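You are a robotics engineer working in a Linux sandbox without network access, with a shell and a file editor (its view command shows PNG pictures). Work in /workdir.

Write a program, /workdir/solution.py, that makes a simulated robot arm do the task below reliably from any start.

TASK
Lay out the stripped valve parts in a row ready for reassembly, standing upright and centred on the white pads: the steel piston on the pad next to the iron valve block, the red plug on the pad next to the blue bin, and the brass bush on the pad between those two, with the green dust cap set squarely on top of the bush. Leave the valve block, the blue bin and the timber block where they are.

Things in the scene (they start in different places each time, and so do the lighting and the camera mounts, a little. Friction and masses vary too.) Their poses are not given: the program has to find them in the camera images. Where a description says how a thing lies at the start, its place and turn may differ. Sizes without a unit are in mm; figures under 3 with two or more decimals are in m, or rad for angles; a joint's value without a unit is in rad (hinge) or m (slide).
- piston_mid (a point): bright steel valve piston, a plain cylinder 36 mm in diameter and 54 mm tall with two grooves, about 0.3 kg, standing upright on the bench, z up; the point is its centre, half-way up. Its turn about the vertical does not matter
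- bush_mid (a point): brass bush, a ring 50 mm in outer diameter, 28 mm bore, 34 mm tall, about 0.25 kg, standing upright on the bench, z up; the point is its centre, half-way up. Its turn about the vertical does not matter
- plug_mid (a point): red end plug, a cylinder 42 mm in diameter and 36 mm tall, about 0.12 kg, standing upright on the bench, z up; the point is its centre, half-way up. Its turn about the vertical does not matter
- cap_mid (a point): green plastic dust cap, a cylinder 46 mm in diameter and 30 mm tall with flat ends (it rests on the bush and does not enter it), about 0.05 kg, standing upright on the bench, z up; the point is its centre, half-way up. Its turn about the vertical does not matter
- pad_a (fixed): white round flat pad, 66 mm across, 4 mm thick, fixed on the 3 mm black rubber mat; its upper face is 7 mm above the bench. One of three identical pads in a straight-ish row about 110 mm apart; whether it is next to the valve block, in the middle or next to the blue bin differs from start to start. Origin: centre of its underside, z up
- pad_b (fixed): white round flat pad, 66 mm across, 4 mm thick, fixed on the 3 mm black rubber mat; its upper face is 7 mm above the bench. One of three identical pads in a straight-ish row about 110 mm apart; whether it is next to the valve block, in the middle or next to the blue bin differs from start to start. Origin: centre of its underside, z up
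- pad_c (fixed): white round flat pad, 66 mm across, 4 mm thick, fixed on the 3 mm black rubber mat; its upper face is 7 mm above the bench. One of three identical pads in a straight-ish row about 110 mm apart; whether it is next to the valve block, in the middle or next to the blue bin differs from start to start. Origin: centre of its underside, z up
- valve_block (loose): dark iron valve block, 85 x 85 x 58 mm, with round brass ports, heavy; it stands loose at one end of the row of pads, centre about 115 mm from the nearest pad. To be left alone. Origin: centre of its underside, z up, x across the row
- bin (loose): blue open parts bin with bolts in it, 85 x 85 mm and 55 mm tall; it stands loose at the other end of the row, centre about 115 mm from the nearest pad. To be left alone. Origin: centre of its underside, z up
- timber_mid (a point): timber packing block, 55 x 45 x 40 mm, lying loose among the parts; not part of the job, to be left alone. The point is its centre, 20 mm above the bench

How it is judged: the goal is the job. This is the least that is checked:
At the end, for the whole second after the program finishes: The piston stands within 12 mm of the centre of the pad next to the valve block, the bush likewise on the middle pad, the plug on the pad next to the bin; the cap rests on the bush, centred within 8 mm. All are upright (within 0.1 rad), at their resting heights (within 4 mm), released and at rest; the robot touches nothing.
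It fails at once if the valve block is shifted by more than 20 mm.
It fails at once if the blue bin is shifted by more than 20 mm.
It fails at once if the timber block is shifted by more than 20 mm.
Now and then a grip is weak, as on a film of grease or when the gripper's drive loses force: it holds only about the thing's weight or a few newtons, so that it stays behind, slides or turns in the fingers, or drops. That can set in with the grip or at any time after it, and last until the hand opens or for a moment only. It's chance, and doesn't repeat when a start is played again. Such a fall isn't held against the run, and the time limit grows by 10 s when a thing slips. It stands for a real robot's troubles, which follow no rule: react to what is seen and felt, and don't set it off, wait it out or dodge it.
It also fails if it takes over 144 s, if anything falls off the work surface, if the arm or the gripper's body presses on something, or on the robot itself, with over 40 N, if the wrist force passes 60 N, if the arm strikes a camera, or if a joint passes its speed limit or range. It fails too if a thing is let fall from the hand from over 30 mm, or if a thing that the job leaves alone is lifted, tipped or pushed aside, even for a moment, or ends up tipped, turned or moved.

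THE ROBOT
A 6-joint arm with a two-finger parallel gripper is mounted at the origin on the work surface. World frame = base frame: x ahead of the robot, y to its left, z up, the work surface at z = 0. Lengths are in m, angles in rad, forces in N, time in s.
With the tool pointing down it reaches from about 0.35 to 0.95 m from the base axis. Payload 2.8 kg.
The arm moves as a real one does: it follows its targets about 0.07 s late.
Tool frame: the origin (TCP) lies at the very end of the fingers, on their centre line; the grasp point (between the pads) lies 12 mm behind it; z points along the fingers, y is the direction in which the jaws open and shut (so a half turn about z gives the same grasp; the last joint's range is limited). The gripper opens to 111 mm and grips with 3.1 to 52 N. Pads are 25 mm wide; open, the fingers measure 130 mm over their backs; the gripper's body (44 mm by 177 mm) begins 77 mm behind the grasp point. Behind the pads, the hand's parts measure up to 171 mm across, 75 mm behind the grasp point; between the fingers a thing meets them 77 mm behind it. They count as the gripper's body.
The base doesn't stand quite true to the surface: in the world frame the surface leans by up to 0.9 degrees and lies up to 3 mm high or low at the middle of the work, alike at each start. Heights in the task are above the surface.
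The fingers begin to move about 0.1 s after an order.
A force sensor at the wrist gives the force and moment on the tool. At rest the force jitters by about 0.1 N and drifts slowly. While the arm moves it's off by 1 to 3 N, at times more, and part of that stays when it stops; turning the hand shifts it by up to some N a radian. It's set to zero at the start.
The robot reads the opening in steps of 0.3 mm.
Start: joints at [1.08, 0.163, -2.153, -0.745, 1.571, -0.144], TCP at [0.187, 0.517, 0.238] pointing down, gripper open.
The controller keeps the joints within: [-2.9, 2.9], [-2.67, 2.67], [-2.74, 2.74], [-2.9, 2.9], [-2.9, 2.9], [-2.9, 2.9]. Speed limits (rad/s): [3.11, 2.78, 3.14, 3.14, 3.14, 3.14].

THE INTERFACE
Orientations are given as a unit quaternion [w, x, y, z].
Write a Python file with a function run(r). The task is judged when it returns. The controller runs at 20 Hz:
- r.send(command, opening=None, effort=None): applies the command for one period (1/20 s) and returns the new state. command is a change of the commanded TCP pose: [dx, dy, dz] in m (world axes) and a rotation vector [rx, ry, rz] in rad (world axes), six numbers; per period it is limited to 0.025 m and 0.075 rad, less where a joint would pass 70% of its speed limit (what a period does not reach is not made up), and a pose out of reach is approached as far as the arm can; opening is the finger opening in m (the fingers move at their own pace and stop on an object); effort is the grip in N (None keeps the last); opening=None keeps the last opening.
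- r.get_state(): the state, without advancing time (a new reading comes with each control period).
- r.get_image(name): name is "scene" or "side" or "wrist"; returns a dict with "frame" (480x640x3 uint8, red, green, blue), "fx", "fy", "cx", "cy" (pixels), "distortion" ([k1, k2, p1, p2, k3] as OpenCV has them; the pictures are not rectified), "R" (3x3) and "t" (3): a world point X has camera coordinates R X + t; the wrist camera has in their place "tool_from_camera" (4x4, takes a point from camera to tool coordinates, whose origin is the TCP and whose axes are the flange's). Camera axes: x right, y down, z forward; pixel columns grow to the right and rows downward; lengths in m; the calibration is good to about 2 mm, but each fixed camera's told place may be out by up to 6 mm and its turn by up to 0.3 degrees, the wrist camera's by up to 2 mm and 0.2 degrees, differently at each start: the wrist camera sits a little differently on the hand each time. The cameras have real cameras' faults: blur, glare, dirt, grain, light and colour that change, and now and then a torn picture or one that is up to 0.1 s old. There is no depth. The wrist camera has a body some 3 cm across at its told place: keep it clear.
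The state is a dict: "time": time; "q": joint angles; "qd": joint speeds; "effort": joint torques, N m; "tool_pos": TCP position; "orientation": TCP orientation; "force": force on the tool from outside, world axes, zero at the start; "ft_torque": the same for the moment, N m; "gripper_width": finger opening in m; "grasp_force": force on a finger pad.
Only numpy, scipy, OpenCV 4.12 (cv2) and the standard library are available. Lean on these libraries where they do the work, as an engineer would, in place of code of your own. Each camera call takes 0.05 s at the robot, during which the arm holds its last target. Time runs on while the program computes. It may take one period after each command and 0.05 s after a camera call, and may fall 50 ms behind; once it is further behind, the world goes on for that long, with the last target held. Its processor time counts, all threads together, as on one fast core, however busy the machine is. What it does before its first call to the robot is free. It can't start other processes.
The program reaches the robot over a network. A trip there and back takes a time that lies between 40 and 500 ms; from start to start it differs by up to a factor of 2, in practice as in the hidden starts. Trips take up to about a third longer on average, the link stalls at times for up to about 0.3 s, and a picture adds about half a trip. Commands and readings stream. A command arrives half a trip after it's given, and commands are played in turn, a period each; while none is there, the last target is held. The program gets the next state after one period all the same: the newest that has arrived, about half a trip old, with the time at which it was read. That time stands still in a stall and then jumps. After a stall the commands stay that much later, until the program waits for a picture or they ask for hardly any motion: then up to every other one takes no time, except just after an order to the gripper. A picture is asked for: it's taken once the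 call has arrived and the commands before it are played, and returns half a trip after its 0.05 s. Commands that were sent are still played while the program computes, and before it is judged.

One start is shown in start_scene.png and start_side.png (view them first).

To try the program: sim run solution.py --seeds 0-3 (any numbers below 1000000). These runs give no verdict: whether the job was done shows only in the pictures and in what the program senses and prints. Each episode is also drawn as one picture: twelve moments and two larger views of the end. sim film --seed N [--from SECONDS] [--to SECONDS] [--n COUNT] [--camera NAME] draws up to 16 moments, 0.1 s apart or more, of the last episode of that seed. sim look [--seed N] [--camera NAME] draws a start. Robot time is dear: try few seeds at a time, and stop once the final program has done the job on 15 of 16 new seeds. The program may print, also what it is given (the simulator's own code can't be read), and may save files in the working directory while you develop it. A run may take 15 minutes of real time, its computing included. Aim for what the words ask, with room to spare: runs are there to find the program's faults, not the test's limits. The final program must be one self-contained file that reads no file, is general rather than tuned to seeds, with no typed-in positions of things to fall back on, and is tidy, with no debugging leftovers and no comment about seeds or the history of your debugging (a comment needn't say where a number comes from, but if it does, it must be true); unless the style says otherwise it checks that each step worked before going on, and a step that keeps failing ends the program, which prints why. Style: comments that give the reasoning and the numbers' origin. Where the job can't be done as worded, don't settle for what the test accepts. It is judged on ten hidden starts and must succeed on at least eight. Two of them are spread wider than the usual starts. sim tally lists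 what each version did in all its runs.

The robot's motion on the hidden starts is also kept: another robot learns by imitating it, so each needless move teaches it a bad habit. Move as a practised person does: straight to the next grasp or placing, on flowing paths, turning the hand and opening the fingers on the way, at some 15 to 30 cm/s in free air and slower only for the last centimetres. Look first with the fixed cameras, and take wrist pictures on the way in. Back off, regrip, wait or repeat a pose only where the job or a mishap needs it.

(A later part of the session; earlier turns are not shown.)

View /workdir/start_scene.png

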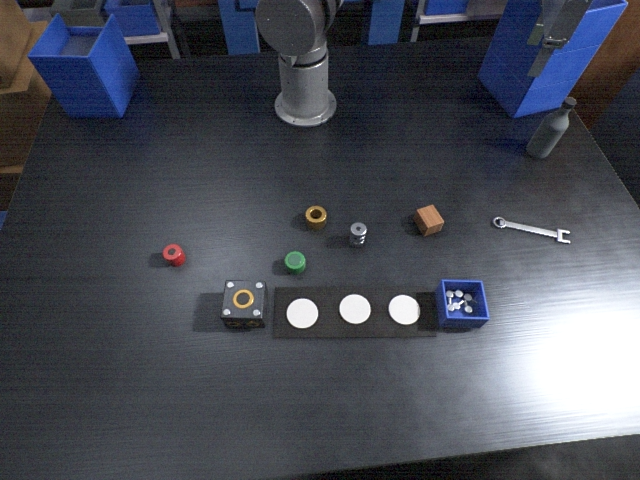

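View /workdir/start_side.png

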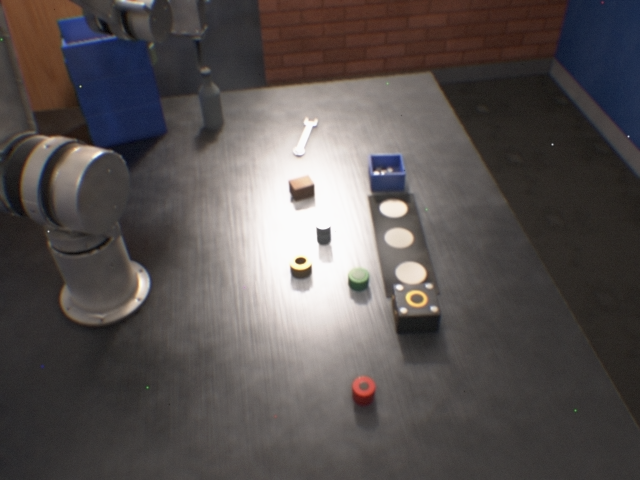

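```bash
cd /workdir && sed -n 1,620p solution.py
```

```bash
cd /workdir && sed -n 620,1200p solution.py; cat an.py an6.py t1.py dev.py
```

```text
"""Lay out the valve parts on the white pads.

The two fixed cameras give a map of the bench.  Each part is then fetched in one sweep: a wrist
picture on the way in corrects the map, the part is carried low, round what stands in its way, and
it is let go once the wrist feels it land.  A part that slips is looked for and fetched again; if
it has fallen over, it is first stood up on a clear patch of bench.

Everything is worked out in the bench frame (z = 0 on the bench, z along its normal), in metres,
radians, newtons and seconds.  Only View and Arm know of the robot's base frame.
"""
import functools
import itertools
from dataclasses import dataclass, field, replace

import cv2
import numpy as np
from scipy.signal import convolve, windows
from scipy.spatial import ConvexHull
from scipy.spatial.transform import Rotation

# The bench in the base frame is z = z0 + sx * x + sy * y, alike at each start.  The figures come
# from touching it with the fingertips at three places; they amount to a lean of 0.89 degrees.
BENCH_Z0, BENCH_SX, BENCH_SY = -0.0027, 0.0083, -0.0131
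BENCH_TURN = Rotation.from_rotvec([BENCH_SY, -BENCH_SX, 0.0])
BENCH_ORIGIN = np.array([0.0, 0.0, BENCH_Z0])

# The row, from the task.
MAT_TOP, PAD_TOP = 0.003, 0.007
PAD_PITCH, END_PITCH = 0.110, 0.115
MAT_BORDER = 0.025      # round the pads, as it shows in the pictures

# The hand, from the task.  Open, the fingers are 111 mm apart and 130 mm over their backs.
FINGER_WIDTH, FINGER_THICKNESS = 0.025, 0.0095
BODY_BEHIND_TCP, BODY_SIZE = 0.087, (0.044, 0.177)
REACH = (0.33, 0.92)    # about the task's 0.35 to 0.95 m, short of the stretched arm
# From the joint readings: with the hand upright and low, the elbow meets its stop 0.39 m from the
# base, and the wrist's axis lies WRIST_LENGTH behind the fingertips.
UPRIGHT_REACH, WRIST_LENGTH = 0.41, 0.232

# In practice pictures a true match scored from 0.6 (a lying piston) to 1.5, with a colour cue of
# 0.35 or more; a part of another colour had a cue under 0.1.  The mark on a part's top scored
# from 0.25 (the cap's, in heavy grain) to 1.4, and 0.1 or less when the part had fallen over.
MATCHED, COLOUR_SEEN, MARK_SEEN = 0.55, 0.25, 0.18
# Wrist sightings scatter by about 1 mm under the hand, and by about 3.5 mm at 0.2 m from it.
CLOSE_ERROR, ERROR_PER_METRE = 0.001, 0.012

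PERIOD = 0.05
# Paths are rounded by a half-second Hann window.  That keeps the acceleration under 1.5 m/s^2; at
# 3 m/s^2 the arm was seen to overshoot by 6 mm.
ROUNDING = windows.hann(11)[1:-1] / windows.hann(11).sum()
TRAVEL, LIFT, LOWER, ARRIVE = 0.28, 0.20, 0.15, 0.05    # m/s
# Contact stiffens by some 25 N a millimetre and is acted on 0.2 s late, so a part is landed at a
# speed that overruns by only about a millimetre.
CREEP = 0.006
CORNERING = 0.6         # m/s^2 in a bend, at which the rounding cuts inside it by 2.5 mm
TURN_RATE = 1.0         # rad/s; the controller allows 1.5
TILT_RATE = 0.6         # slower, since a tilt swings the whole wrist

HOVER = 0.085           # fingertips' height for the wrist picture: 27 mm over the valve block
WITHDRAWN = 0.12        # and at the end, some 50 mm over the cap
LOOKOUT = 0.24          # and in a search, for a view over half a metre wide
HEADROOM = 0.028        # over things passed; the rounding takes up to 10 mm of it
SIDE_ROOM = 0.025       # beside a jaw's face: 12 mm for the finger's corner, the rest for error
GRIP_HEIGHT = 0.008     # fingertips over a part's underside: deep, with room for overshoot
JAW_GAP = 0.011         # either side of a part, several times the wrist camera's error
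# Ample for the piston's 3 N, yet a part that lands early slides in the fingers at 15 to 30 N, well
# short of the wrist's limit of 60 N.
GRIP_FORCE = 14.0
TOUCH_FORCE = 4.0       # just above the sensor's 1 to 3 N of error in motion
ON_PAD, ON_BUSH = 0.005, 0.0035     # under half of the 12 and 8 mm that the task allows
TRIES = 5
TIME_LIMIT = 144.0


class JobFailed(Exception):
    """A step failed for good; the message says why."""


def unit(angle):
    return np.array([np.cos(angle), np.sin(angle)])


def as_complex(xy):
    """Points of the plane as complex numbers, so that a turn is a product."""
    return xy[..., 0] + 1j * xy[..., 1]


def as_xy(points):
    return np.stack([points.real, points.imag], axis=-1)


def grid(xs, ys, yaws=(0.0,)):
    return np.stack(np.meshgrid(xs, ys, yaws, indexing="ij"), axis=-1).reshape(-1, 3)


# ------------------------------------------------------------------------------------- shapes

def circle(radius, count=32, centre=0j):
    """Points round a circle, and the outward normal at each."""
    normals = np.exp(2j * np.pi * np.arange(count) / count)
    return centre + radius * normals, normals


def rectangle(length, width):
    """Points round a rectangle, and the outward normal at each."""
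    share = np.linspace(-0.48, 0.48, 8)
    sides = [((across / 2 + 1j * share * span) * 1j ** k, np.full(8, 1j ** k))
             for k, (across, span) in enumerate([(length, width), (width, length)] * 2)]
    return tuple(np.concatenate(column) for column in zip(*sides))


@dataclass
class Shape:
    """A prism over an outline.  Its hue is the angle in the a-b plane of Lab, in degrees."""
    outline: tuple
    height: float
    hue: float = None
    marks: list = field(default_factory=list)   # further edges on its top face

    @property
    def radius(self):
        return np.abs(self.outline[0]).max()

    @property
    def length(self):
        return 2 * self.outline[0].real.max()

    @property
    def width(self):
        return 2 * self.outline[0].imag.max()

    def edges(self, place, turn, base, eye):
        """Short pieces of edge, as (start, its height, end, its height, whether the eye sees it).

        place and turn are columns of complex numbers, with a row for each pose.
        """
        top, count = base + self.height, len(self.outline[0])
        points, normals = (np.concatenate(c) * turn for c in zip(self.outline, *self.marks))
        points, step = points + place, 0.001j * normals
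        yield points, top, points + step, top, True
        if self.height > 0:
            rim, sight = points[:, :count], eye - points[:, :count]
            facing = (normals[:, :count].conj() * sight).real > 0
            yield rim, base, rim + step[:, :count], base, facing
            # The upright edges of the silhouette stand at the extreme bearings from the eye.
            bearing = np.angle(sight / (eye - place))
            sides = np.take_along_axis(rim, np.c_[bearing.argmin(1), bearing.argmax(1)], axis=1)
            for z in np.linspace(base, top, 6)[1:-1]:
                yield sides, z, sides, z + 0.001, True


class LyingCylinder(Shape):
    """A cylinder on its side, with its axis along x."""

    def surface(self, place, turn, base, along, angle):
        """Places and heights of points on it, by distance along the axis and angle round it."""
        radius = self.width / 2
        return (place + turn * (along + 1j * radius * np.cos(angle)),
                base + radius * (1 + np.sin(angle)))

    def edges(self, place, turn, base, eye):
        """From above it shows its two flanks, and the upper halves of its two rims."""
        point = functools.partial(self.surface, place, turn, base)
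        ends = np.array([-0.5, 0.5]) * self.length
        along, angle, _ = grid(np.linspace(*0.85 * ends, 10), (0.0, np.pi)).T
        yield *point(along, angle), *point(along + 0.001, angle), True
        along, angle, _ = grid(ends, np.linspace(0.4, np.pi - 0.4, 10)).T
        yield *point(along, angle), *point(along, angle + 0.05), True


# Outer sizes are the task's.  Hues, grooves and the marks on top were read off pictures.
SHAPES = {
    "piston": Shape(circle(0.018), 0.054, None, [circle(0.0063, 12)]),
    "bush": Shape(circle(0.025), 0.034, 85, [circle(0.014, 20)]),
    "plug": Shape(circle(0.021), 0.036, 29, [circle(0.0085, 12)]),
    "cap": Shape(circle(0.023), 0.030, 146, [circle(0.0155, 12)]),
    "pad": Shape(circle(0.033, 48), 0.0),
    "timber": Shape(rectangle(0.055, 0.045), 0.040, 66),
    "bin": Shape(rectangle(0.085, 0.085), 0.055, 288, [rectangle(0.077, 0.077)]),
    "valve block": Shape(rectangle(0.085, 0.085), 0.058, None,
                         [circle(0.021, 20), circle(0.014, 20)]
                         + [circle(0.007, 8, (0.0295 + 0.0295j) * 1j ** k) for k in range(4)]),
    # The bench that the hand sweeps low over in tilting 45 degrees each way: its camera comes
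    # out to about 0.18 m, and its body is 0.18 m wide.
    "turning room": Shape(rectangle(0.38, 0.21), 0.0),
}
PARTS = ("piston", "bush", "plug", "cap")
LYING = {name: LyingCylinder(rectangle(shape.height, shape.width), shape.width, shape.hue)
         for name, shape in SHAPES.items() if name in PARTS}
GROOVE_PITCH = 0.0194   # of the piston


@dataclass(eq=False)
class Thing:
    """An entry of the map, or a sighting."""
    name: str
    xy: np.ndarray
    yaw: float = 0.0            # of a fallen part: the way its top end is thought to point
    base: float = 0.0           # height of its underside
    lying: bool = False
    upside_down: bool = False
    seen_close: bool = False    # its place no longer rests on the fixed cameras alone
    error: float = 0.003        # how far out its place is likely to be
    score: float = 0.0          # the evidence on which it was found: View.match and View.cue
    cue: float = 0.0

    @property
    def shape(self):
        return (LYING if self.lying else SHAPES)[self.name]

    @property
    def top(self):
        return self.base + self.shape.height

    @property
    def pose(self):
        return np.r_[self.xy, self.yaw][None]

    @property
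    def sure(self):
        return self.score > MATCHED and self.cue > COLOUR_SEEN

    @property
    def merit(self):
        return self.score * self.cue

    def observe(self, seen, error):
        """Blend in a sighting, weighted by inverse variance; one far off means it has moved."""
        both = np.hypot(self.error, error)
        if np.linalg.norm(seen.xy - self.xy) > 3 * both:
            self.xy, self.error = seen.xy, error
        else:
            self.xy = self.xy + (self.error / both) ** 2 * (seen.xy - self.xy)
            self.error = max(self.error * error / both, CLOSE_ERROR)
        self.yaw, self.seen_close = seen.yaw, True

    def distance(self, xy):
        """Distance of points from its footprint, zero or less inside it."""
        local, shape = as_complex(xy - self.xy) * np.exp(-1j * self.yaw), self.shape
        if np.isclose(shape.radius, shape.width / 2):
            return np.abs(local) - shape.radius
        return np.hypot(np.maximum(np.abs(local.real) - shape.length / 2, 0),
                        np.maximum(np.abs(local.imag) - shape.width / 2, 0))


# ------------------------------------------------------------------------------------- vision

class View:
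    """One picture, freed of distortion, with its camera placed in the bench frame."""

    def __init__(self, image, state):
        k = np.array([[image["fx"], 0, image["cx"]], [0, image["fy"], image["cy"]], [0, 0, 1]])
        frame = cv2.undistort(image["frame"], k, np.asarray(image["distortion"], float))
        self.clear = np.zeros(frame.shape[:2], np.float32)
        self.clear[4:-4, 4:-4] = 1
        if "tool_from_camera" in image:
            mount = np.asarray(image["tool_from_camera"])
            tool = Rotation.from_quat(state["orientation"], scalar_first=True)
            axes = tool.as_matrix() @ mount[:3, :3]
            centre = state["tool_pos"] + tool.apply(mount[:3, 3])
            self._mask_hand(k @ np.linalg.inv(mount)[:3], state["gripper_width"])
        else:
            axes = np.asarray(image["R"]).T
            centre = -axes @ image["t"]
        self.centre = BENCH_TURN.inv().apply(centre - BENCH_ORIGIN)
        self.rays = k @ axes.T @ BENCH_TURN.as_matrix()
        self.lab = cv2.GaussianBlur(cv2.cvtColor(frame, cv2.COLOR_RGB2Lab).astype(np.float32),
                                    (0, 0), 0.8)
        # The bench is grey and fills most of the picture, so the median is the light's colour.
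        self.tint = np.median(self.lab[::8, ::8, 1:], axis=(0, 1))
        self._find_edges()

    def _mask_hand(self, pixels_from_tool, opening):
        """Leave out what the fingers and the gripper's body hide, with 2 mm to spare."""
        x, inner = FINGER_WIDTH / 2 + 0.002, opening / 2 - 0.002
        outer = inner + FINGER_THICKNESS + 0.004
        boxes = [((-x, x), (side * inner, side * outer), (-BODY_BEHIND_TCP, 0.002))
                 for side in (-1, 1)]
        boxes.append(((-BODY_SIZE[0], BODY_SIZE[0] / 2), (-BODY_SIZE[1], BODY_SIZE[1]),
                      (-BODY_BEHIND_TCP,)))
        for box in boxes:
            corners = cv2.perspectiveTransform(grid(*box)[None], pixels_from_tool)
            cv2.fillConvexPoly(self.clear, cv2.convexHull(corners.astype(np.int32)), 0)

    def _find_edges(self):
        """Edge directions as doubled angles, so that light-on-dark counts as dark-on-light.

        Dividing by the gradient energy nearby evens out light and shade.  The picture's median
        energy, which is its grain, keeps flat areas from being blown up into edges.
        """
        gx, gy = (cv2.Sobel(self.lab, cv2.CV_32F, *order, scale=1 / 8)
                  for order in ((1, 0), (0, 1)))
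        # Colour edges count double: shadows and glare have none.
        weights = np.array([[1.0, 2.0, 2.0]], np.float32)
        xx, yy, xy = (cv2.transform(product, weights) for product in (gx * gx, gy * gy, gx * gy))
        energy = xx + yy
        grain = 3 * np.median(energy[::4, ::4]) + 2
        nearby = cv2.blur(energy, (9, 9))
        scale = self.clear / (0.5 * energy + 0.5 * nearby + grain)
        self.edges = cv2.merge([(xx - yy) * scale, 2 * xy * scale, self.clear])
        self.busy = nearby / grain

    def project(self, ground, z):
        """Pixels of points given by their place on the bench and their height, both complex."""
        offset = ground - as_complex(self.centre)
        u, v, w = (row[0] * offset.real + row[1] * offset.imag + row[2] * (z - self.centre[2])
                   for row in self.rays)
        return (u + 1j * v) / np.maximum(w, 1e-3)

    @staticmethod
    def sample(picture, pixels):
        return cv2.remap(picture, pixels.real.astype(np.float32), pixels.imag.astype(np.float32),
                         cv2.INTER_LINEAR)

    def match(self, shape, poses, base):
        """How well the shape's edges lie on the picture's, for each pose (x, y, yaw).

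        Returns the scores, about 0 on bare bench and 1 or more for a crisp match, and the share
        of the edges that is in sight.
        """
        place, turn = as_complex(poses)[:, None], np.exp(1j * poses[:, 2:])
        total = in_sight = whole = 0
        for start, start_z, end, end_z, facing in shape.edges(place, turn, base,
                                                              as_complex(self.centre)):
            pixels = self.project(start, start_z)
            found = self.sample(self.edges, pixels)
            twice = 2 * np.angle(self.project(end, end_z) - pixels).astype(np.float32)
            facing = np.broadcast_to(facing, pixels.shape)
            # The gradient is square to the edge, which in doubled angles is a change of sign.
            agreement = -found[..., 0] * np.cos(twice) - found[..., 1] * np.sin(twice)
            total += (facing * agreement).sum(1)
            in_sight += (facing * found[..., 2]).sum(1)
            whole += facing.sum(1)
        # Up to 30% of it may be hidden without loss.
        score = total / np.maximum(in_sight, 0.7 * whole)
        if shape is LYING["piston"]:
            score = (score + self._stripes(shape, place, turn, base)) / 2
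        return score, in_sight / whole

    def _stripes(self, shape, place, turn, base):
        """Correlation of the lightness along a lying piston with its lands and grooves.

        Its polished flanks mirror the bench, so that its outline alone is no sure sign of it.
        """
        along = np.linspace(-0.5, 0.5, 19) * shape.length
        light = np.mean([
            self.sample(self.lab, self.project(*shape.surface(place, turn, base, along, angle)))
            for angle in np.radians([60, 90, 120])], axis=0)[..., 0]
        wave = np.cos(2 * np.pi * along / GROOVE_PITCH)
        wave = (wave - wave.mean()) / wave.std()
        # A few grey levels of grain are not a pattern.
        return (light * wave).mean(1) / np.hypot(light.std(1), 5)

    def cue(self, shape, poses, base):
        """Cheap evidence from 0 to 1 that the shape stands at each pose.

        It is the strength of the shape's hue there; for a grey shape, edges without colour; and
        for the flat white pad, how much brighter it is than the mat round it.
        """
        def ring(picture, size):
            spots = as_complex(poses)[:, None] + circle(size * shape.width / 2, 6)[0]
            return self.sample(picture, self.project(spots, base + 0.8 * shape.height))

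        inside = ring(self.lab, 0.75)
        if shape.height == 0:
            contrast = inside[..., 0].min(1) - ring(self.lab, 1.3)[..., 0].mean(1)
            return np.tanh(np.maximum(contrast, 0) / 60)
        colour = as_complex(inside[..., 1:] - self.tint)
        strength = np.tanh(np.abs(colour) / 20)
        if shape.hue is None:
            evidence = (1 - strength) * np.tanh(ring(self.busy, 0.75) / 4)
        else:
            off_hue = np.angle(colour * np.exp(-1j * np.radians(shape.hue)))
            evidence = strength * np.exp(-(off_hue / np.radians(28)) ** 2)
        return (evidence * ring(self.clear, 0.75)).mean(1)

    def shows_top(self, part):
        """Whether the mark on a part's top end is there, to within a millimetre."""
        if part.lying:
            return False
        near = (-0.001, 0.0, 0.001)
        mark = Shape(part.shape.marks[0], 0.0)
        return self.match(mark, part.pose + grid(near, near), part.top)[0].max() > MARK_SEEN


def match(views, thing, poses):
    return np.mean([view.match(thing.shape, poses, thing.base)[0] for view in views], axis=0)


def cue(views, thing, poses):
    return np.mean([view.cue(thing.shape, poses, thing.base) for view in views], axis=0)


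def refine(views, thing, span, turn=0.0):
    """Sight a thing within span and turn of its entry, coarse to fine, to a third of a mm."""
    pose = thing.pose[0]
    for step in 0.002, 0.0008, 0.0003:
        shifts = step * np.arange(-np.ceil(span / step), np.ceil(span / step) + 1)
        poses = pose + grid(shifts, shifts, np.linspace(-turn, turn, 7) if turn else (0.0,))
        scores = match(views, thing, poses)
        pose, span, turn = poses[scores.argmax()], step, turn / 3
    return replace(thing, xy=pose[:2], yaw=pose[2], score=scores.max(),
                   cue=cue(views, thing, pose[None])[0])


def search(views, thing, poses, count=2):
    """The best few separate sightings of a thing among the poses, best first."""
    cues = cue(views, thing, poses)
    likely = np.argsort(-cues)[:1200]
    # A lying part may point any way.
    turns = grid([0], [0], np.arange(0, np.pi, np.pi / 12) if thing.lying else [0])
    poses = (poses[likely, None] + turns).reshape(-1, 3)
    merit = np.maximum(match(views, thing, poses), 0) * np.repeat(cues[likely], len(turns))
    found = []
    for _ in range(count):
        best = poses[merit.argmax()]
        found.append(refine(views, replace(thing, xy=best[:2], yaw=best[2]), 0.004,
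                            0.3 * thing.lying))
        merit[np.linalg.norm(poses[:, :2] - best[:2], axis=1) < thing.shape.width / 2] = 0
    return sorted(found, key=lambda seen: -seen.merit)


def align(view, landmarks):
    """Shift a fixed camera so that it agrees with the map; says whether it saw enough for that.

    Its told place and turn are out by up to 6 mm and 0.3 degrees, which from a metre away moves
    everything on the bench by nearly the same centimetre or so.
    """
    fits = [(thing, refine([view], thing, 0.022)) for thing in landmarks]
    shifts = [thing.xy - seen.xy for thing, seen in fits if seen.score > MATCHED]
    if len(shifts) < 2:
        return False
    view.centre[:2] += np.median(shifts, axis=0)
    return True


# ------------------------------------------------------------------------------------- the map

def reachable_poses():
    """A 5 mm grid over the bench ahead of the robot, as far as the hand reaches."""
    poses = grid(np.arange(0.25, REACH[1], 0.005), np.arange(-0.55, 0.55, 0.005))
    radius = np.abs(as_complex(poses))
    return poses[(radius > REACH[0]) & (radius < REACH[1])]


def find_pads(view):
    """The best three white discs that form a row of about the right pitch."""
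    discs = search([view], Thing("pad", None, base=PAD_TOP), reachable_poses(), 5)
    rows = [(a, b, c) for a, b, c in itertools.permutations(discs, 3)
            if a.sure and b.sure and c.sure
            and np.linalg.norm(b.xy - (a.xy + c.xy) / 2) < 0.4 * PAD_PITCH
            and abs(np.linalg.norm(c.xy - a.xy) / 2 - PAD_PITCH) < 0.3 * PAD_PITCH]
    if not rows:
        raise JobFailed("the row of three pads is not to be seen")
    return max(rows, key=lambda row: sum(pad.merit for pad in row))


def find_ends(view, pads):
    """The pads in order from the valve block to the bin, and those two: the blue end is the bin."""
    def beyond(name, row):
        yaw = np.angle(as_complex(row[2].xy - row[0].xy))
        return Thing(name, row[2].xy + END_PITCH * unit(yaw), yaw)

    pads = max(pads, pads[::-1],
               key=lambda row: view.cue(SHAPES["bin"], beyond("bin", row).pose, 0.0)[0])
    ends = []
    for guess in beyond("valve block", pads[::-1]), beyond("bin", pads):
        # They stand about square to the row; if that doesn't fit, the turn is searched as well.
        seen = refine([view], refine([view], guess, 0.03), 0.004, 0.4)
        if seen.score < MATCHED:
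            seen = refine([view], guess, 0.04, 0.6)
        if seen.score < MATCHED:
            raise JobFailed(f"the {guess.name} is not to be seen at the end of the row")
        ends.append(seen)
    return pads, ends


class Layout:
    """Where everything stands, first as the fixed cameras see it."""

    def __init__(self, scene, side):
        # The scene camera looks steeply down on the row, so it is the reference.  The side
        # camera's second line of sight tells a standing part from flat clutter and glare.
        self.pads, ends = find_ends(scene, find_pads(scene))
        views = [scene, side] if align(side, self.pads) else [scene]
        self.things = {end.name: end for end in ends}
        # The plainest colours come first and rule their places out for the rest.
        for name in "cap", "plug", "bush", "timber", "piston":
            seen = self._find_on_bench(views, name)
            if not seen.sure:
                # One camera's view of it may be blocked or dazzled.
                seen = max((self._find_on_bench([view], name) for view in views),
                           key=lambda thing: thing.merit)
            if not seen.sure:
                raise JobFailed(f"the {name} is not to be seen")
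            self.things[name] = seen

    def _find_on_bench(self, views, name):
        poses = reachable_poses()
        for other in self.entries():
            poses = poses[other.distance(poses[:, :2]) > 0.5 * SHAPES[name].radius]
        seen = search(views, Thing(name, None), poses)[0]
        if name == "timber":
            seen = refine(views, refine(views, seen, 0.008, np.pi / 2), 0.002, 0.3)
        return seen

    def entries(self):
        return [*self.pads, *self.things.values()]

    def obstacles(self, part=None):
        return [thing for thing in self.things.values() if thing is not part]

    def seat(self, name):
        """What the part is to stand on."""
        return dict(zip(PARTS, (*self.pads, self.things["bush"])))[name]

    def is_seated(self, part, slack=0.0):
        seat, allowed = self.seat(part.name), ON_BUSH if part.name == "cap" else ON_PAD
        return (np.isclose(part.base, seat.top) and not (part.lying or part.upside_down)
                and np.linalg.norm(part.xy - seat.xy) < allowed + slack)

    def is_capped(self):
        cap, bush = self.things["cap"], self.things["bush"]
        return cap.base > bush.top - 0.01 and bush.distance(cap.xy) < 0.01

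    def support(self, part, xy):
        """Height of what a part would come to rest on at each of the points."""
        height = MAT_TOP * np.any([pad.distance(xy) < MAT_BORDER for pad in self.pads], axis=0)
        for other in self.entries():
            if other.name not in PARTS or other is self.seat(part.name):
                height = np.where(other.distance(xy) <= 0, np.maximum(height, other.top), height)
        return height

    def turning_place(self, part):
        """The nearest place, well within reach, where the hand has room to tilt the part."""
        # The tilt is square to the arm, which keeps the wrist's joints off the bench.  The
        # places lie well inside the reach and away from the clutter at the bench's sides.
        rooms = [Thing("turning room", radius * unit(bearing), bearing + np.pi / 2)
                 for radius, bearing, _ in grid(np.arange(0.5, 0.85, 0.02),
                                                np.linspace(-0.45, 0.45, 19))]
        rooms = [room for room in rooms
                 if all(room.distance(thing.xy) > thing.shape.radius
                        for thing in self.obstacles(part))
                 and all(pad.distance(room.xy) > MAT_BORDER + 0.05 for pad in self.pads)]
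        if not rooms:
            raise JobFailed(f"there is no room to stand the {part.name} up")
        return min(rooms, key=lambda room: np.linalg.norm(room.xy - part.xy))

    def correct(self, view, hand):
        """Update the map from a wrist picture taken at hand (x, y); returns what it shows."""
        # Until the first such picture, the whole map may be out by the scene camera's error.
        span = 0.010 if any(thing.seen_close for thing in self.entries()) else 0.022
        sightings = {}
        for thing in *self.pads, *(self.things[name] for name in PARTS):
            if view.match(thing.shape, thing.pose, thing.base)[1][0] > 0.7:
                seen = refine([view], thing, span, 0.2 * thing.lying)
                if seen.sure:
                    sightings[thing] = seen
        # That error is nearly the same everywhere, so what is seen corrects what is not.
        shifts = [seen.xy - thing.xy for thing, seen in sightings.items() if not thing.seen_close]
        for thing in self.entries():
            if shifts and not thing.seen_close:
                thing.xy = thing.xy + np.mean(shifts, axis=0)
        for thing, seen in sightings.items():
            thing.observe(seen, CLOSE_ERROR + ERROR_PER_METRE * np.linalg.norm(seen.xy - hand))
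        return sightings

    def relocate(self, part, view):
        """Look for a part that has strayed, on whatever it may have landed; says if it is found."""
        poses = reachable_poses()
        # It is seldom far from where it fell, and a wider search meets more that looks like it.
        poses = poses[(np.linalg.norm(poses[:, :2] - part.xy, axis=1) < 0.25)
                      & (self.things["bin"].distance(poses[:, :2]) > 0)]
        heights = self.support(part, poses[:, :2])

        def best(lying, bases):
            return max((search([view], replace(part, base=base, lying=lying),
                               poses[heights == base])[0] for base in bases),
                       key=lambda thing: thing.merit)

        bases = np.unique(heights)
        seen = best(False, bases)
        if not (seen.sure and view.shows_top(seen)):
            seen = max(seen, best(True, bases[bases <= PAD_TOP]), key=lambda thing: thing.merit)
        if seen.sure:
            part.lying = seen.lying
            if seen.lying:
                # The picture gives its axis; which end is which is kept from before.
                part.yaw = seen.yaw + np.pi * (np.cos(seen.yaw - part.yaw) < 0)
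            self.strayed(part, seen.xy)
        return seen.sure

    def strayed(self, part, xy):
        """Note that a part has got to about xy by itself, so that the next sighting overrules."""
        part.xy, part.base = xy, float(self.support(part, xy))
        part.seen_close, part.error = True, 0.02


# ------------------------------------------------------------------------------------- motion

def hand_at(xy, z, yaw, tilt=0.0):
    """A pose of the hand.  At yaw 0 the camera is ahead; the tilt is about the jaws' axis."""
    return np.r_[xy, z, yaw, tilt]


def raised(pose, height):
    return pose + [0, 0, height, 0, 0]


def reaching_tilt(xy, yaw):
    """The tilt that keeps the wrist far enough out when the fingertips are near the base."""
    short = max(UPRIGHT_REACH - np.linalg.norm(xy), 0)
    outward = np.cos(yaw - np.angle(as_complex(xy)))
    return np.clip(short / WRIST_LENGTH / max(outward, 0.5), 0, 0.35)


def timed_path(start, legs):
    """Poses, one a period, along legs of (end, speed), with the corners rounded."""
    points = np.array([start] + [end for end, _ in legs])
    steps = np.abs(np.diff(points, axis=0))
```

```text
    steps = np.abs(np.diff(points, axis=0))
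    durations = np.max([np.linalg.norm(steps[:, :3], axis=1) / [speed for _, speed in legs],
                        steps[:, 3] / TURN_RATE, steps[:, 4] / TILT_RATE], axis=0)
    times = np.r_[0, np.cumsum(durations)]
    margin = (len(ROUNDING) - 1) * PERIOD
    ticks = np.arange(PERIOD - margin, times[-1] + margin + PERIOD, PERIOD)
    raw = np.column_stack([np.interp(ticks, times, column) for column in points.T])
    return convolve(raw, ROUNDING[:, None], mode="valid", method="direct")


def crossing(start, end, obstacles, radius, headroom, loaded):
    """The way from one pose to another, as a row of poses, and what it costs in metres.

    It rises over whatever comes within radius.  With a load it would rather bow round things,
    because a part that slips tumbles if it falls from high up or on an edge.
    """
    share = np.linspace(0, 1, 41)
    a, b = as_complex(start), as_complex(end)
    # Quadratic Bezier curves, with their middle control points on a grid about the chord.
    ahead, aside, _ = grid([0.5, 0.2, 0.8], np.linspace(-0.2, 0.2, 17)).T
    control = (a + ahead * (b - a) + aside * 1j * np.exp(1j * np.angle(b - a)))[:, None]
    curves = (1 - share) ** 2 * a + 2 * share * (1 - share) * control + share ** 2 * b
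    # Where a curve passes nearer to the base than the elbow allows, it is pushed outward.
    curves *= np.maximum(1, min(UPRIGHT_REACH, abs(a), abs(b)) / np.abs(curves))
    # A stretch beyond reach is all but barred.  With a load, one right over a thing counts
    # double and each millimetre of climb counts as three; among equals the straightest wins.
    toll = 1.0 + 50 * (np.abs(curves) > REACH[1])
    needed = np.zeros(curves.shape)
    for thing in obstacles:
        distance = thing.distance(as_xy(curves))
        needed = np.maximum(needed, (thing.top + headroom) * (distance < radius))
        toll += loaded * (distance < radius / 2)
    climb = np.maximum(needed.max(1) - max(start[2], end[2]), 0)
    steps = np.abs(np.diff(curves, axis=1)) + 1e-6
    cost = (steps * toll[:, 1:]).sum(1) + 3 * loaded * climb + 0.01 * np.abs(aside)
    best = cost.argmin()
    share = np.r_[0, np.cumsum(steps[best])] / steps[best].sum()
    way = np.c_[as_xy(curves[best]), start[2:] + share[:, None] * (end[2:] - start[2:])]
    # The shortest way over everything is a string pulled taut: the top of the convex hull.
    heights = np.maximum(way[:, 2], needed[best])
    hull = ConvexHull(np.r_[np.c_[share, heights], [[0, -1], [1, -1]]]).vertices
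    corners = np.sort(hull[hull < len(share)])
    way[:, 2] = np.interp(share, share[corners], heights[corners])
    return way, cost[best]


def carrying(part, xy, base, obstacles, yaws=(0.0, 0.0), tilt=0.0):
    """The crossing with a part that is to stand at xy on the given height.

    It begins with the fingertips well over the part's top, so that a part that stays behind is
    not dragged over.  It ends with them just under its top-to-be, so that one that slides down
    from there on is still between the fingers and not beneath them.  The headroom allows for a
    part that has slid right down to the fingertips.
    """
    shape = part.shape
    return crossing(hand_at(part.xy, part.top + 0.015, yaws[0], tilt),
                    hand_at(xy, base + shape.height - 0.002, yaws[1], tilt),
                    obstacles, shape.radius + SIDE_ROOM, shape.height + 0.005, loaded=True)


def legs_along(way):
    """Legs that rise straight to the start of a crossing and follow it, slower in the bends."""
    steps = np.diff(as_complex(way))
    bend = np.abs(np.gradient(np.unwrap(np.angle(steps)))) / (np.abs(steps) + 1e-6)
    speeds = np.clip(np.sqrt(CORNERING / (bend + 1e-6)), TRAVEL / 2, TRAVEL)
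    return [(way[0], LIFT), *zip(way[1:], speeds)]


def best_order(layout, hand):
    """The parts in the order that gives the shortest and lowest ways, the cap after the bush."""
    goals = {}
    for name in PARTS:
        part, seat = layout.things[name], layout.seat(name)
        seat = goals.get(seat, seat)
        goals[part] = replace(part, xy=seat.xy, base=seat.top)

    @functools.cache
    def carry_cost(part, done):
        standing = [goals[thing] if thing in done else thing for thing in layout.obstacles(part)
                    if thing is not layout.seat(part.name)]
        return carrying(part, goals[part].xy, goals[part].base, standing)[1]

    def cost(order):
        starts = [hand] + [goals[part].xy for part in order]
        return sum(np.linalg.norm(part.xy - starts[k]) + carry_cost(part, frozenset(order[:k]))
                   for k, part in enumerate(order))

    orders = (order for order in itertools.permutations(PARTS)
              if order.index("bush") < order.index("cap"))
    return min(([layout.things[name] for name in order] for order in orders), key=cost)


def finger_gap(xy, yaws, opening, obstacles):
    """Room between the fingers and the nearest obstacle, for each yaw of the hand at xy."""
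    outline = rectangle(FINGER_WIDTH, opening + 2 * FINGER_THICKNESS)[0]
    points = as_xy(as_complex(xy) + outline * np.exp(1j * np.atleast_1d(yaws))[:, None])
    return np.min([thing.distance(points).min(1) for thing in obstacles], axis=0)


def choose_grip(xy, part, obstacles, yaw_now):
    """Yaw and opening that leave the fingers room at xy, with as little turning as may be."""
    if part.lying:
        # Its flanks show poorly, so the jaws open wider if they can.
        yaws, gaps = part.yaw + np.pi * np.arange(-4, 5), (0.018, JAW_GAP, 0.008)
    else:
        yaws, gaps = np.r_[yaw_now, np.radians(np.arange(-180, 180, 5))], (JAW_GAP, 0.008, 0.006)
    # Within 2 rad of straight out from the base, the last joint is far from its stops.  Near the
    # base the hand has to face outward, for its tilt to be of use.
    near_base = np.linalg.norm(xy) < UPRIGHT_REACH - 0.005 and not part.lying
    yaws = yaws[np.abs(yaws - np.angle(as_complex(xy))) < (0.9 if near_base else 2.0)]
    for gap in gaps:
        opening = part.shape.width + 2 * gap
        room = finger_gap(xy, yaws, opening, obstacles)
        # Room counts up to 12 mm, each millimetre as much as half a radian of turning.  With the
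        # yaw near zero, the wrist camera faces the row and takes in the pads as well.
        best = np.argmin(-500 * np.minimum(room, 0.012) + np.abs(yaws - yaw_now)
                         + 1.5 * np.maximum(np.abs(yaws) - 0.35, 0))
        if room[best] > gap - 0.002:
            break
    return yaws[best], opening


class Arm:
    """The robot, commanded by poses in the bench frame."""

    def __init__(self, robot):
        self.robot = robot
        self.state = robot.get_state()
        self.last_step, self.opening = np.zeros(5), self.width
        self._adopt_pose(0.0)

    def _adopt_pose(self, tilt):
        """Take the pose that the robot reports for the target."""
        self.attitude = Rotation.from_quat(self.state["orientation"], scalar_first=True)
        ahead = (BENCH_TURN.inv() * self.attitude).apply([1, 0, 0])
        self.target = np.r_[self.position, np.arctan2(ahead[1], ahead[0]), tilt]
        # What that leaves of its attitude (at the start, the bench's lean) is faded out later.
        self.lean = (self.attitude * self._attitude_at(self.target).inv()).as_rotvec()

    @staticmethod
    def _attitude_at(pose):
        return BENCH_TURN * Rotation.from_euler("xyz", [np.pi, pose[4], pose[3]])

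    @property
    def position(self):
        return BENCH_TURN.inv().apply(self.state["tool_pos"] - BENCH_ORIGIN)

    @property
    def xy(self):
        return self.target[:2]

    @property
    def yaw(self):
        return self.target[3]

    @property
    def tilt(self):
        return self.target[4]

    @property
    def lag(self):
        return np.linalg.norm(self.position - self.target[:3])

    @property
    def width(self):
        return self.state["gripper_width"]

    def step(self, target, opening=None):
        self.lean *= 0.85
        attitude = Rotation.from_rotvec(self.lean) * self._attitude_at(target)
        self.last_step = target - self.target
        command = np.r_[BENCH_TURN.apply(self.last_step[:3]),
                        (attitude * self.attitude.inv()).as_rotvec()]
        self.target, self.attitude = target, attitude
        if opening is None:
            self.state = self.robot.send(command)
        else:
            self.opening = opening
            self.state = self.robot.send(command, opening=opening, effort=GRIP_FORCE)

    def path(self, legs):
        return timed_path(self.target, legs)

    def brake(self):
        """Stop in 0.2 s, but stop any descent at once."""
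        step = self.last_step.copy()
        step[2] = max(step[2], 0)
        if np.linalg.norm(step) > 0.001:
            for share in 0.75, 0.5, 0.25:
                self.step(self.target + share * step)

    def wait_for(self, condition, seconds):
        for _ in range(round(seconds / PERIOD)):
            if condition():
                return True
            self.step(self.target)
        return False

    def look(self, camera):
        image = self.robot.get_image(camera)
        self.state = self.robot.get_state()
        return View(image, self.state)

    def look_from_rest(self):
        """A wrist picture, taken again if the arm had not come to rest at its target."""
        view = self.look("wrist")
        if self.lag < 0.006:
            return view
        # It swings after a stall of the link; if it stays off, a command was cut short.
        if not self.wait_for(lambda: self.lag < 0.003, 1.0):
            self._adopt_pose(self.tilt)
        return self.look("wrist")

    def close_on(self, width, legs, end):
        """Follow the legs, come down to end and grip; says whether that width is then held."""
        path = self.path(legs + [(raised(end, 0.008), LOWER), (end, ARRIVE)])
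        rest = self.state["force"][2]
        for left, target in zip(range(len(path), 0, -1), path):
            # The fingers take 0.25 s to start and cross the gap, so they are ordered that early.
            self.step(target, 0.0 if left == 4 else None)
            if self.state["force"][2] - rest > 3 * TOUCH_FORCE:
                self.step(raised(self.target, 0.005))
                return False
        self.wait_for(lambda: self.width < width - 0.005 or (
            self.width < width + 0.005 and self.state["grasp_force"] > GRIP_FORCE / 2), 1.5)
        return abs(self.width - width) < 0.005

    def land(self, width, legs, end):
        """Follow the legs with a part, then lower it to rest at end.

        Returns "felt", "unfelt" or "lost", and where the fingertips were at that moment.  A weak
        grip can't press hard enough to be felt; the part is down all the same, since the path
        ends 4 mm under its resting height.
        """
        descent = [(raised(end, 0.010), LOWER), (raised(end, 0.001), ARRIVE),
                   (raised(end, -0.004), CREEP)]
        path, forces = list(self.path(legs + descent)), []
        while path:
            self.step(path.pop(0))
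            position = self.position
            if self.width < width - 0.005:
                self.brake()
                return "lost", position
            # The sensor's offset wanders, so a touch is a rise over the last 0.6 s.
            forces.append(self.state["force"][2])
            free, early = np.median(forces[-12:]), position[2] > end[2] + 0.008
            if (np.linalg.norm(position[:2] - end[:2]) < 0.01 and self.last_step[2] < 0
                    and forces[-1] - free > TOUCH_FORCE * (2 if early else 1)):
                self.brake()
                # Early, it is a part that has slid down or just a jolt, and only the first lasts.
                if not (early and self.wait_for(
                        lambda: self.state["force"][2] - free < TOUCH_FORCE / 2, 0.4)):
                    return "felt", position
                path = list(self.path([leg for leg in descent[:-1] if leg[0][2] < self.target[2]]
                                      + descent[-1:]))
        return "unfelt", self.position

    def release(self, opening, ease=0.0):
        held = self.width
        self.step(raised(self.target, ease), opening)
        if not self.wait_for(lambda: self.width > min(held + 0.002, opening - 0.002), 2.0):
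            raise JobFailed("the fingers don't open")


# ------------------------------------------------------------------------------------- the job

class Job:
    def __init__(self, robot):
        self.arm = Arm(robot)
        self.layout = self.survey()
        self.order = best_order(self.layout, self.arm.xy)
        self.cap_start = self.layout.things["cap"].xy
        self.placed = []
        self.tries = dict.fromkeys(PARTS, 0)

    def say(self, text):
        print(f"{self.arm.state['time']:5.1f} s  {text}")

    def survey(self):
        """Map the bench, with fresh pictures if one is torn or spoilt."""
        for _ in range(TRIES):
            try:
                return Layout(self.arm.look("scene"), self.arm.look("side"))
            except JobFailed as error:
                failure = error
        raise failure

    def next_part(self):
        """The first part not yet in place; but a fallen cap goes first if it blocks the bush."""
        part = next((part for part in self.order if part not in self.placed), None)
        cap = self.layout.things["cap"]
        if (part is self.layout.seat("cap") and self.tries["cap"]
                and self.layout.seat("bush").distance(cap.xy) < 0.03):
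            return cap
        return part

    def seat_is_ready(self, part):
        return part.name != "cap" or self.layout.seat("cap") in self.placed

    def go_over(self, xy, yaw, opening, height):
        """Rise clear, cross with the hand empty, come down to the height and take a picture."""
        arm, end = self.arm, hand_at(xy, height, yaw, reaching_tilt(xy, yaw))
        # Coming in from above makes the last motion one along the line of sight, where a picture
        # that is 0.1 s old does least harm.
        above = raised(end, min(0.015, 0.2 * np.linalg.norm(xy - arm.xy)))
        way, _ = crossing(arm.target, above, self.layout.obstacles(),
                          max(opening, arm.width) / 2 + SIDE_ROOM, HEADROOM, loaded=False)
        # The fingers take their new opening on the way, once they are clear of what they left.
        clear = min(way[0, 2], height) - HEADROOM / 2
        for target in arm.path(legs_along(way) + [(end, LOWER)]):
            arm.step(target, opening if target[2] > clear else None)
        arm.step(end, opening)
        return arm.look_from_rest()

    def fixed_views(self):
        """Fresh pictures from the fixed cameras, taken only as they are needed."""
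        for camera in "scene", "side":
            view = self.arm.look(camera)
            if align(view, self.layout.pads):
                yield view

    def wider_views(self, part):
        """A second wrist picture, the fixed cameras, then all three with the hand higher up."""
        yield self.arm.look("wrist")
        yield from self.fixed_views()
        yield self.go_over(part.xy, self.arm.yaw, self.arm.opening, LOOKOUT)
        yield from self.fixed_views()

    def approach(self, part):
        """Hover over the part and fix its place from the wrist.  Returns what the picture shows."""
        arm, layout, tried = self.arm, self.layout, self.tries[part.name] > 0
        for _ in range(2 * TRIES):
            yaw, opening = choose_grip(part.xy, part, layout.obstacles(part), arm.yaw)
            view = self.go_over(part.xy, yaw, opening, max(HOVER, part.top + HEADROOM))
            sightings = layout.correct(view, arm.xy)
            # Once it has been handled, only the mark on its top shows that it still stands right.
            if part not in sightings or (tried and not view.shows_top(sightings[part])):
                if layout.relocate(part, view):
                    sightings = layout.correct(view, arm.xy)
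            if part not in sightings:
                if not any(layout.relocate(part, wider) for wider in self.wider_views(part)):
                    raise JobFailed(f"the {part.name} is nowhere to be seen within reach")
            # A part on its side may be rolling, so it has to be seen twice in the same place.
            elif np.linalg.norm(sightings[part].xy - arm.xy) < (0.003 if part.lying else 0.03):
                part.upside_down = tried and not part.lying and not view.shows_top(sightings[part])
                return sightings
        raise JobFailed(f"the wrist camera can't get a fix on the {part.name}")

    def check(self, part, sightings):
        """See that a part that was let go stands on its seat; if not, it is to be done again."""
        if part.name == "bush" and self.layout.is_capped():
            return True     # hidden now, but it was checked before the cap came
        seen = sightings.get(part)
        if seen is None:
            fits = (refine([view], part, 0.014) for view in self.fixed_views())
            seen = next((fit for fit in fits if fit.sure), None)
        # The slack is for the error of a sighting from afar.
        if seen is not None and self.layout.is_seated(seen, slack=0.002):
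            offset = np.linalg.norm(seen.xy - self.layout.seat(part.name).xy)
            self.say(f"{part.name} seen in place, {offset * 1000:.1f} mm off centre")
            return True
        self.say(f"{part.name} is not seen in place")
        self.layout.strayed(part, part.xy if seen is None else seen.xy)
        self.placed.remove(part)
        return False

    def grip(self, part, legs, end):
        """Grip the part at end; if that fails, open again so that it is looked for afresh."""
        opening = self.arm.opening
        if self.arm.close_on(part.shape.width, legs, end):
            return True
        self.say(f"no grip on the {part.name}")
        self.arm.release(opening)
        self.layout.strayed(part, part.xy)
        return False

    def pick(self, part):
        """Come down round the part from the hover and grip it."""
        arm, obstacles = self.arm, self.layout.obstacles(part)
        if part is self.layout.things["cap"] and self.layout.is_capped():
            obstacles.remove(self.layout.seat("cap"))
        yaw, opening = choose_grip(part.xy, part, obstacles, arm.yaw)
        beside = [thing for thing in obstacles if thing.top > part.base + GRIP_HEIGHT / 2]
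        if beside and finger_gap(part.xy, yaw, opening, beside)[0] < 0.002:
            raise JobFailed(f"there is no room for the fingers round the {part.name}")
        if opening != arm.opening:
            arm.step(arm.target, opening)
        by_pad = finger_gap(part.xy, yaw, opening, self.layout.pads)[0] < MAT_BORDER
        tilt = reaching_tilt(part.xy, yaw)
        end = hand_at(part.xy, max(part.base + GRIP_HEIGHT, by_pad * (PAD_TOP + 0.005))
                      + np.sin(tilt) * FINGER_WIDTH / 2, yaw, tilt)
        # The sideways correction is over before the fingertips are down among the things.
        over = hand_at(part.xy, arm.target[2] - 0.008, yaw, tilt)
        return self.grip(part, [(over, 2 * ARRIVE)], end)

    def set_down(self, part, legs, end, opening):
        """Land the held part at end and let go; if it is lost on the way, note where."""
        start = self.arm.xy
        outcome, position = self.arm.land(part.shape.width, legs, end)
        if outcome == "lost":
            self.say(f"{part.name} slipped out of the fingers")
            # If it topples, its top is likeliest to point the way it was going.
            part.yaw = np.angle(as_complex(self.arm.xy - start))
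            self.layout.strayed(part, position[:2])
            return False
        self.say(f"{part.name} set down, {outcome}, "
                 f"{(position[2] - end[2]) * 1000:+.1f} mm from the expected height")
        # Taking back the overrun stops the arm from creeping sideways under the pressure.
        self.arm.release(opening, 0.0015 if outcome == "felt" else 0.0)
        return True

    def carry(self, part, xy, base, yaw=None):
        """Carry the held part to rest at xy on the given height; says whether it got there."""
        arm = self.arm
        obstacles = [thing for thing in self.layout.obstacles(part) if thing.distance(xy) > 0]
        if yaw is None:
            yaw, opening = choose_grip(xy, part, obstacles, arm.yaw)
        else:
            opening = part.shape.width + 2 * JAW_GAP
        turn = yaw - arm.yaw
        # The hand keeps the tilt that it gripped with, so that the part stays upright.
        way, _ = carrying(part, xy, base, obstacles, (arm.yaw, yaw), arm.tilt)
        end = hand_at(xy, base + arm.position[2] - part.base, yaw, arm.tilt)
        if not self.set_down(part, legs_along(way), end, opening):
            return False
        # The jaws centre the part, so the hand knows its place better than any camera.
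        part.xy, part.base, part.error = arm.position[:2], base, CLOSE_ERROR
        part.yaw += turn
        return True

    def quarter_turn(self, part, way):
        """Turn the part between the open fingers end over end, by a right angle.

        The hand grips it tilted 45 degrees one way and sets it down tilted 45 degrees the other.
        With way = 1, the side toward the wrist camera comes up.
        """
        xy, yaw = part.xy, self.arm.yaw

        def holding(centre, tilt):
            # With the fingertips 4 mm past the centre, their corners reach 12 mm below it; the
            # lowest centre, the standing cap's, is 15 mm up.
            return hand_at(xy - 0.004 * np.sin(tilt) * unit(yaw), centre - 0.004 * np.cos(tilt),
                           yaw, tilt)

        tilt, turned = way * np.pi / 4, replace(part, lying=not part.lying)
        swing = np.hypot(part.shape.length, part.shape.height) / 2 + 0.015
        if not self.grip(part, [(holding(swing, self.arm.tilt), LOWER),
                                (holding(swing, tilt), LOWER)], holding(part.top / 2, tilt)):
            return False
        if not self.set_down(part, [(holding(swing, tilt), LOWER), (holding(swing, -tilt), LOWER)],
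                             holding(turned.top / 2, -tilt), part.shape.width + 2 * JAW_GAP):
            return False
        part.lying = turned.lying
        return True

    def stand_up(self, part):
        """Take the held, fallen part to a clear place and turn it upright there."""
        arm, room = self.arm, self.layout.turning_place(part)
        self.say(f"{part.name} is {'on its side' if part.lying else 'upside down'}")
        yaw = min(room.yaw, room.yaw - np.pi, key=lambda yaw: abs(yaw - arm.yaw))
        if not self.carry(part, room.xy, 0.0, yaw):
            return
        # Should its top be at the other end after all, the next look finds it upside down.
        way = 1 if np.cos(part.yaw - yaw) > 0 else -1
        for _ in range(1 if part.lying else 2):
            if not self.quarter_turn(part, way):
                break
        for target in arm.path([(raised(arm.target, 0.02), LIFT),
                                (hand_at(part.xy, HOVER, yaw), LIFT)]):
            arm.step(target)
        self.layout.strayed(part, part.xy)

    def move(self, part):
        """Take the part under the hand to its seat; says whether it was let go there."""
        self.tries[part.name] += 1
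        if self.tries[part.name] > TRIES:
            raise JobFailed(f"the {part.name} is not in place after {TRIES} tries")
        if self.arm.state["time"] > TIME_LIMIT - 10:
            raise JobFailed("there is no time for another try")
        if not self.pick(part):
            return False
        if part.lying or part.upside_down:
            self.stand_up(part)
        elif self.seat_is_ready(part):
            seat = self.layout.seat(part.name)
            return self.carry(part, seat.xy, seat.top)
        else:
            # The bush has to be set right first, so the cap waits where it came from.
            self.carry(part, self.cap_start, 0.0)
        return False

    def run(self):
        arm, layout = self.arm, self.layout
        unchecked = []
        while unchecked or len(self.placed) < len(PARTS):
            # A placing is checked in the pictures taken on the way in to the next part, or after
            # the last one from where the hand has withdrawn to.
            part = self.next_part()
            if part is None:
                view = self.go_over(arm.xy, arm.yaw, arm.opening, WITHDRAWN)
                sightings = layout.correct(view, arm.xy)
            else:
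                sightings = self.approach(part)
                if self.tries[part.name]:
                    # It has had a mishap, and may have knocked a part that was in place.
                    unchecked += [done for done in self.placed
                                  if done not in unchecked and done.distance(part.xy) < 0.1]
            results, unchecked = [self.check(done, sightings) for done in unchecked], []
            if part is None or not all(results):
                continue
            if layout.is_seated(part) and self.seat_is_ready(part):
                self.say(f"{part.name} is found to be in place")
                self.placed.append(part)
            elif self.move(part):
                self.placed.append(part)
                unchecked = [part]
        self.say("done")


def run(r):
    cv2.setNumThreads(1)
    # The first conversion builds tables, which is best done before the robot's clock runs.
    cv2.cvtColor(np.zeros((1, 1, 3), np.uint8), cv2.COLOR_RGB2Lab)
    try:
        Job(r).run()
    except JobFailed as error:
        print(f"Stopped: {error}.")
import sys,pickle
from solution import *
ims,tr=pickle.load(open(sys.argv[1],'rb'))
f=[i[1]['frame'].copy() for i in ims]
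for a,i in zip(f,ims): cv2.putText(a,'%s %.1f'%(i[0],i[2]['time']),(5,470),0,.8,(255,0,0),2)
f=f[2:]
while len(f)%3: f.append(f[0]*0)
cv2.imwrite('m.png',np.vstack([np.hstack(f[i:i+3]) for i in range(0,len(f),3)])[...,::-1])
np.set_printoptions(precision=1,suppress=True,linewidth=160)
for a in sys.argv[2:]:
  t0,t1=map(float,a.split('-'))
  for c,o,s in tr:
    if t0<=s['time']<=t1: print('%.2f'%s['time'],c[:3]*2e4,o,BENCH_TURN.inv().apply(s['tool_pos']-BENCH_ORIGIN)*1e3,s['force'],'w%.1f g%.1f'%(s['gripper_width']*1e3,s['grasp_force']))
import sys,pickle,glob,copy,time
from solution import *
cv2.setNumThreads(1)
np.set_printoptions(precision=0,suppress=True,linewidth=200)
for f,q,t0 in [('88657305','piston',6),('74757857','piston',28),('94227463','piston',34),('100254004','piston',30),('82893856','plug',7),('73169505','plug',6),('100254004','plug',13)]:
    ims,tr=pickle.load(open(f'data/r_{f}.pkl','rb'))
    L=Layout(View(*ims[0][1:3]),View(*ims[1][1:3])); print(f,q)
    for n,im,s,_ in [i for i in ims[2:] if i[2]['time']>t0][:6]:
        v=View(im,s); M=copy.deepcopy(L); p=M.things[q]; p.xy=BENCH_TURN.inv().apply([i for i in ims if i[2]['time']>t0][0][2]['tool_pos']-BENCH_ORIGIN)[:2]; t=time.process_time(); ok=M.relocate(p,v); t=time.process_time()-t
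        r=refine([v],p,0.004,0.2*p.lying)
        print('   ',n,'%.1f'%s['time'],ok and ('lying' if p.lying else 'up',str(p.xy*1e3),'yaw %.0f s%.2f c%.2f'%(np.degrees(p.yaw),r.score,r.cue),bool(v.shows_top(r))),'%.2fs'%t, M.turning_place(p).xy*1e3 if ok else '')
from solution import *
import pickle,time,glob
cv2.setNumThreads(1)
for f in sorted(glob.glob('data/p_*')):
  log=pickle.load(open(f,'rb'))
  Ls=[]
  for k in (0,2):
    t0=time.process_time(); L=Layout(View(*log[k][1:3]),View(*log[k+1][1:3])); Ls.append(L)
  print('%.2f'%(time.process_time()-t0),' '.join('%s %.2f/%.2f'%(t.name[:3],t.score,t.cue) for t in L.entries()), 'rep %.1f'%(1e3*max(np.linalg.norm(a.xy-b.xy) for a,b in zip(*[l.entries() for l in Ls]))),end=' | ')
  for n in PARTS:
    p=L.things[n]; y,o=choose_grip(p.xy,p,L.obstacles(p),0.3); print('%d/%.0f'%(np.degrees(y),finger_gap(p.xy,y,o,L.obstacles(p))[0]*1e3),end=' ')
  print()
import pickle, numpy as np
exec(open('/workdir/solution.py').read())
_run=run
class Spy:
    def __init__(s,r): s.r=r; s.tr=[]; s.im=[]; s.name=None
    def get_state(s): return s.r.get_state()
    def send(s,c,opening=None,effort=None):
        st=s.r.send(c,opening=opening,effort=effort); s.tr.append((np.array(c),opening,st)); return st
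    def get_image(s,n):
        im=s.r.get_image(n); s.im.append((n,im,s.r.get_state(),len(s.tr)))
        if s.name is None: s.name='data/r_%d.pkl'%int(im['frame'].sum()); print(s.name)
        return im
def run(r):
    s=Spy(r)
    try: _run(s)
    finally: pickle.dump((s.im,s.tr),open(s.name,'wb'))
```

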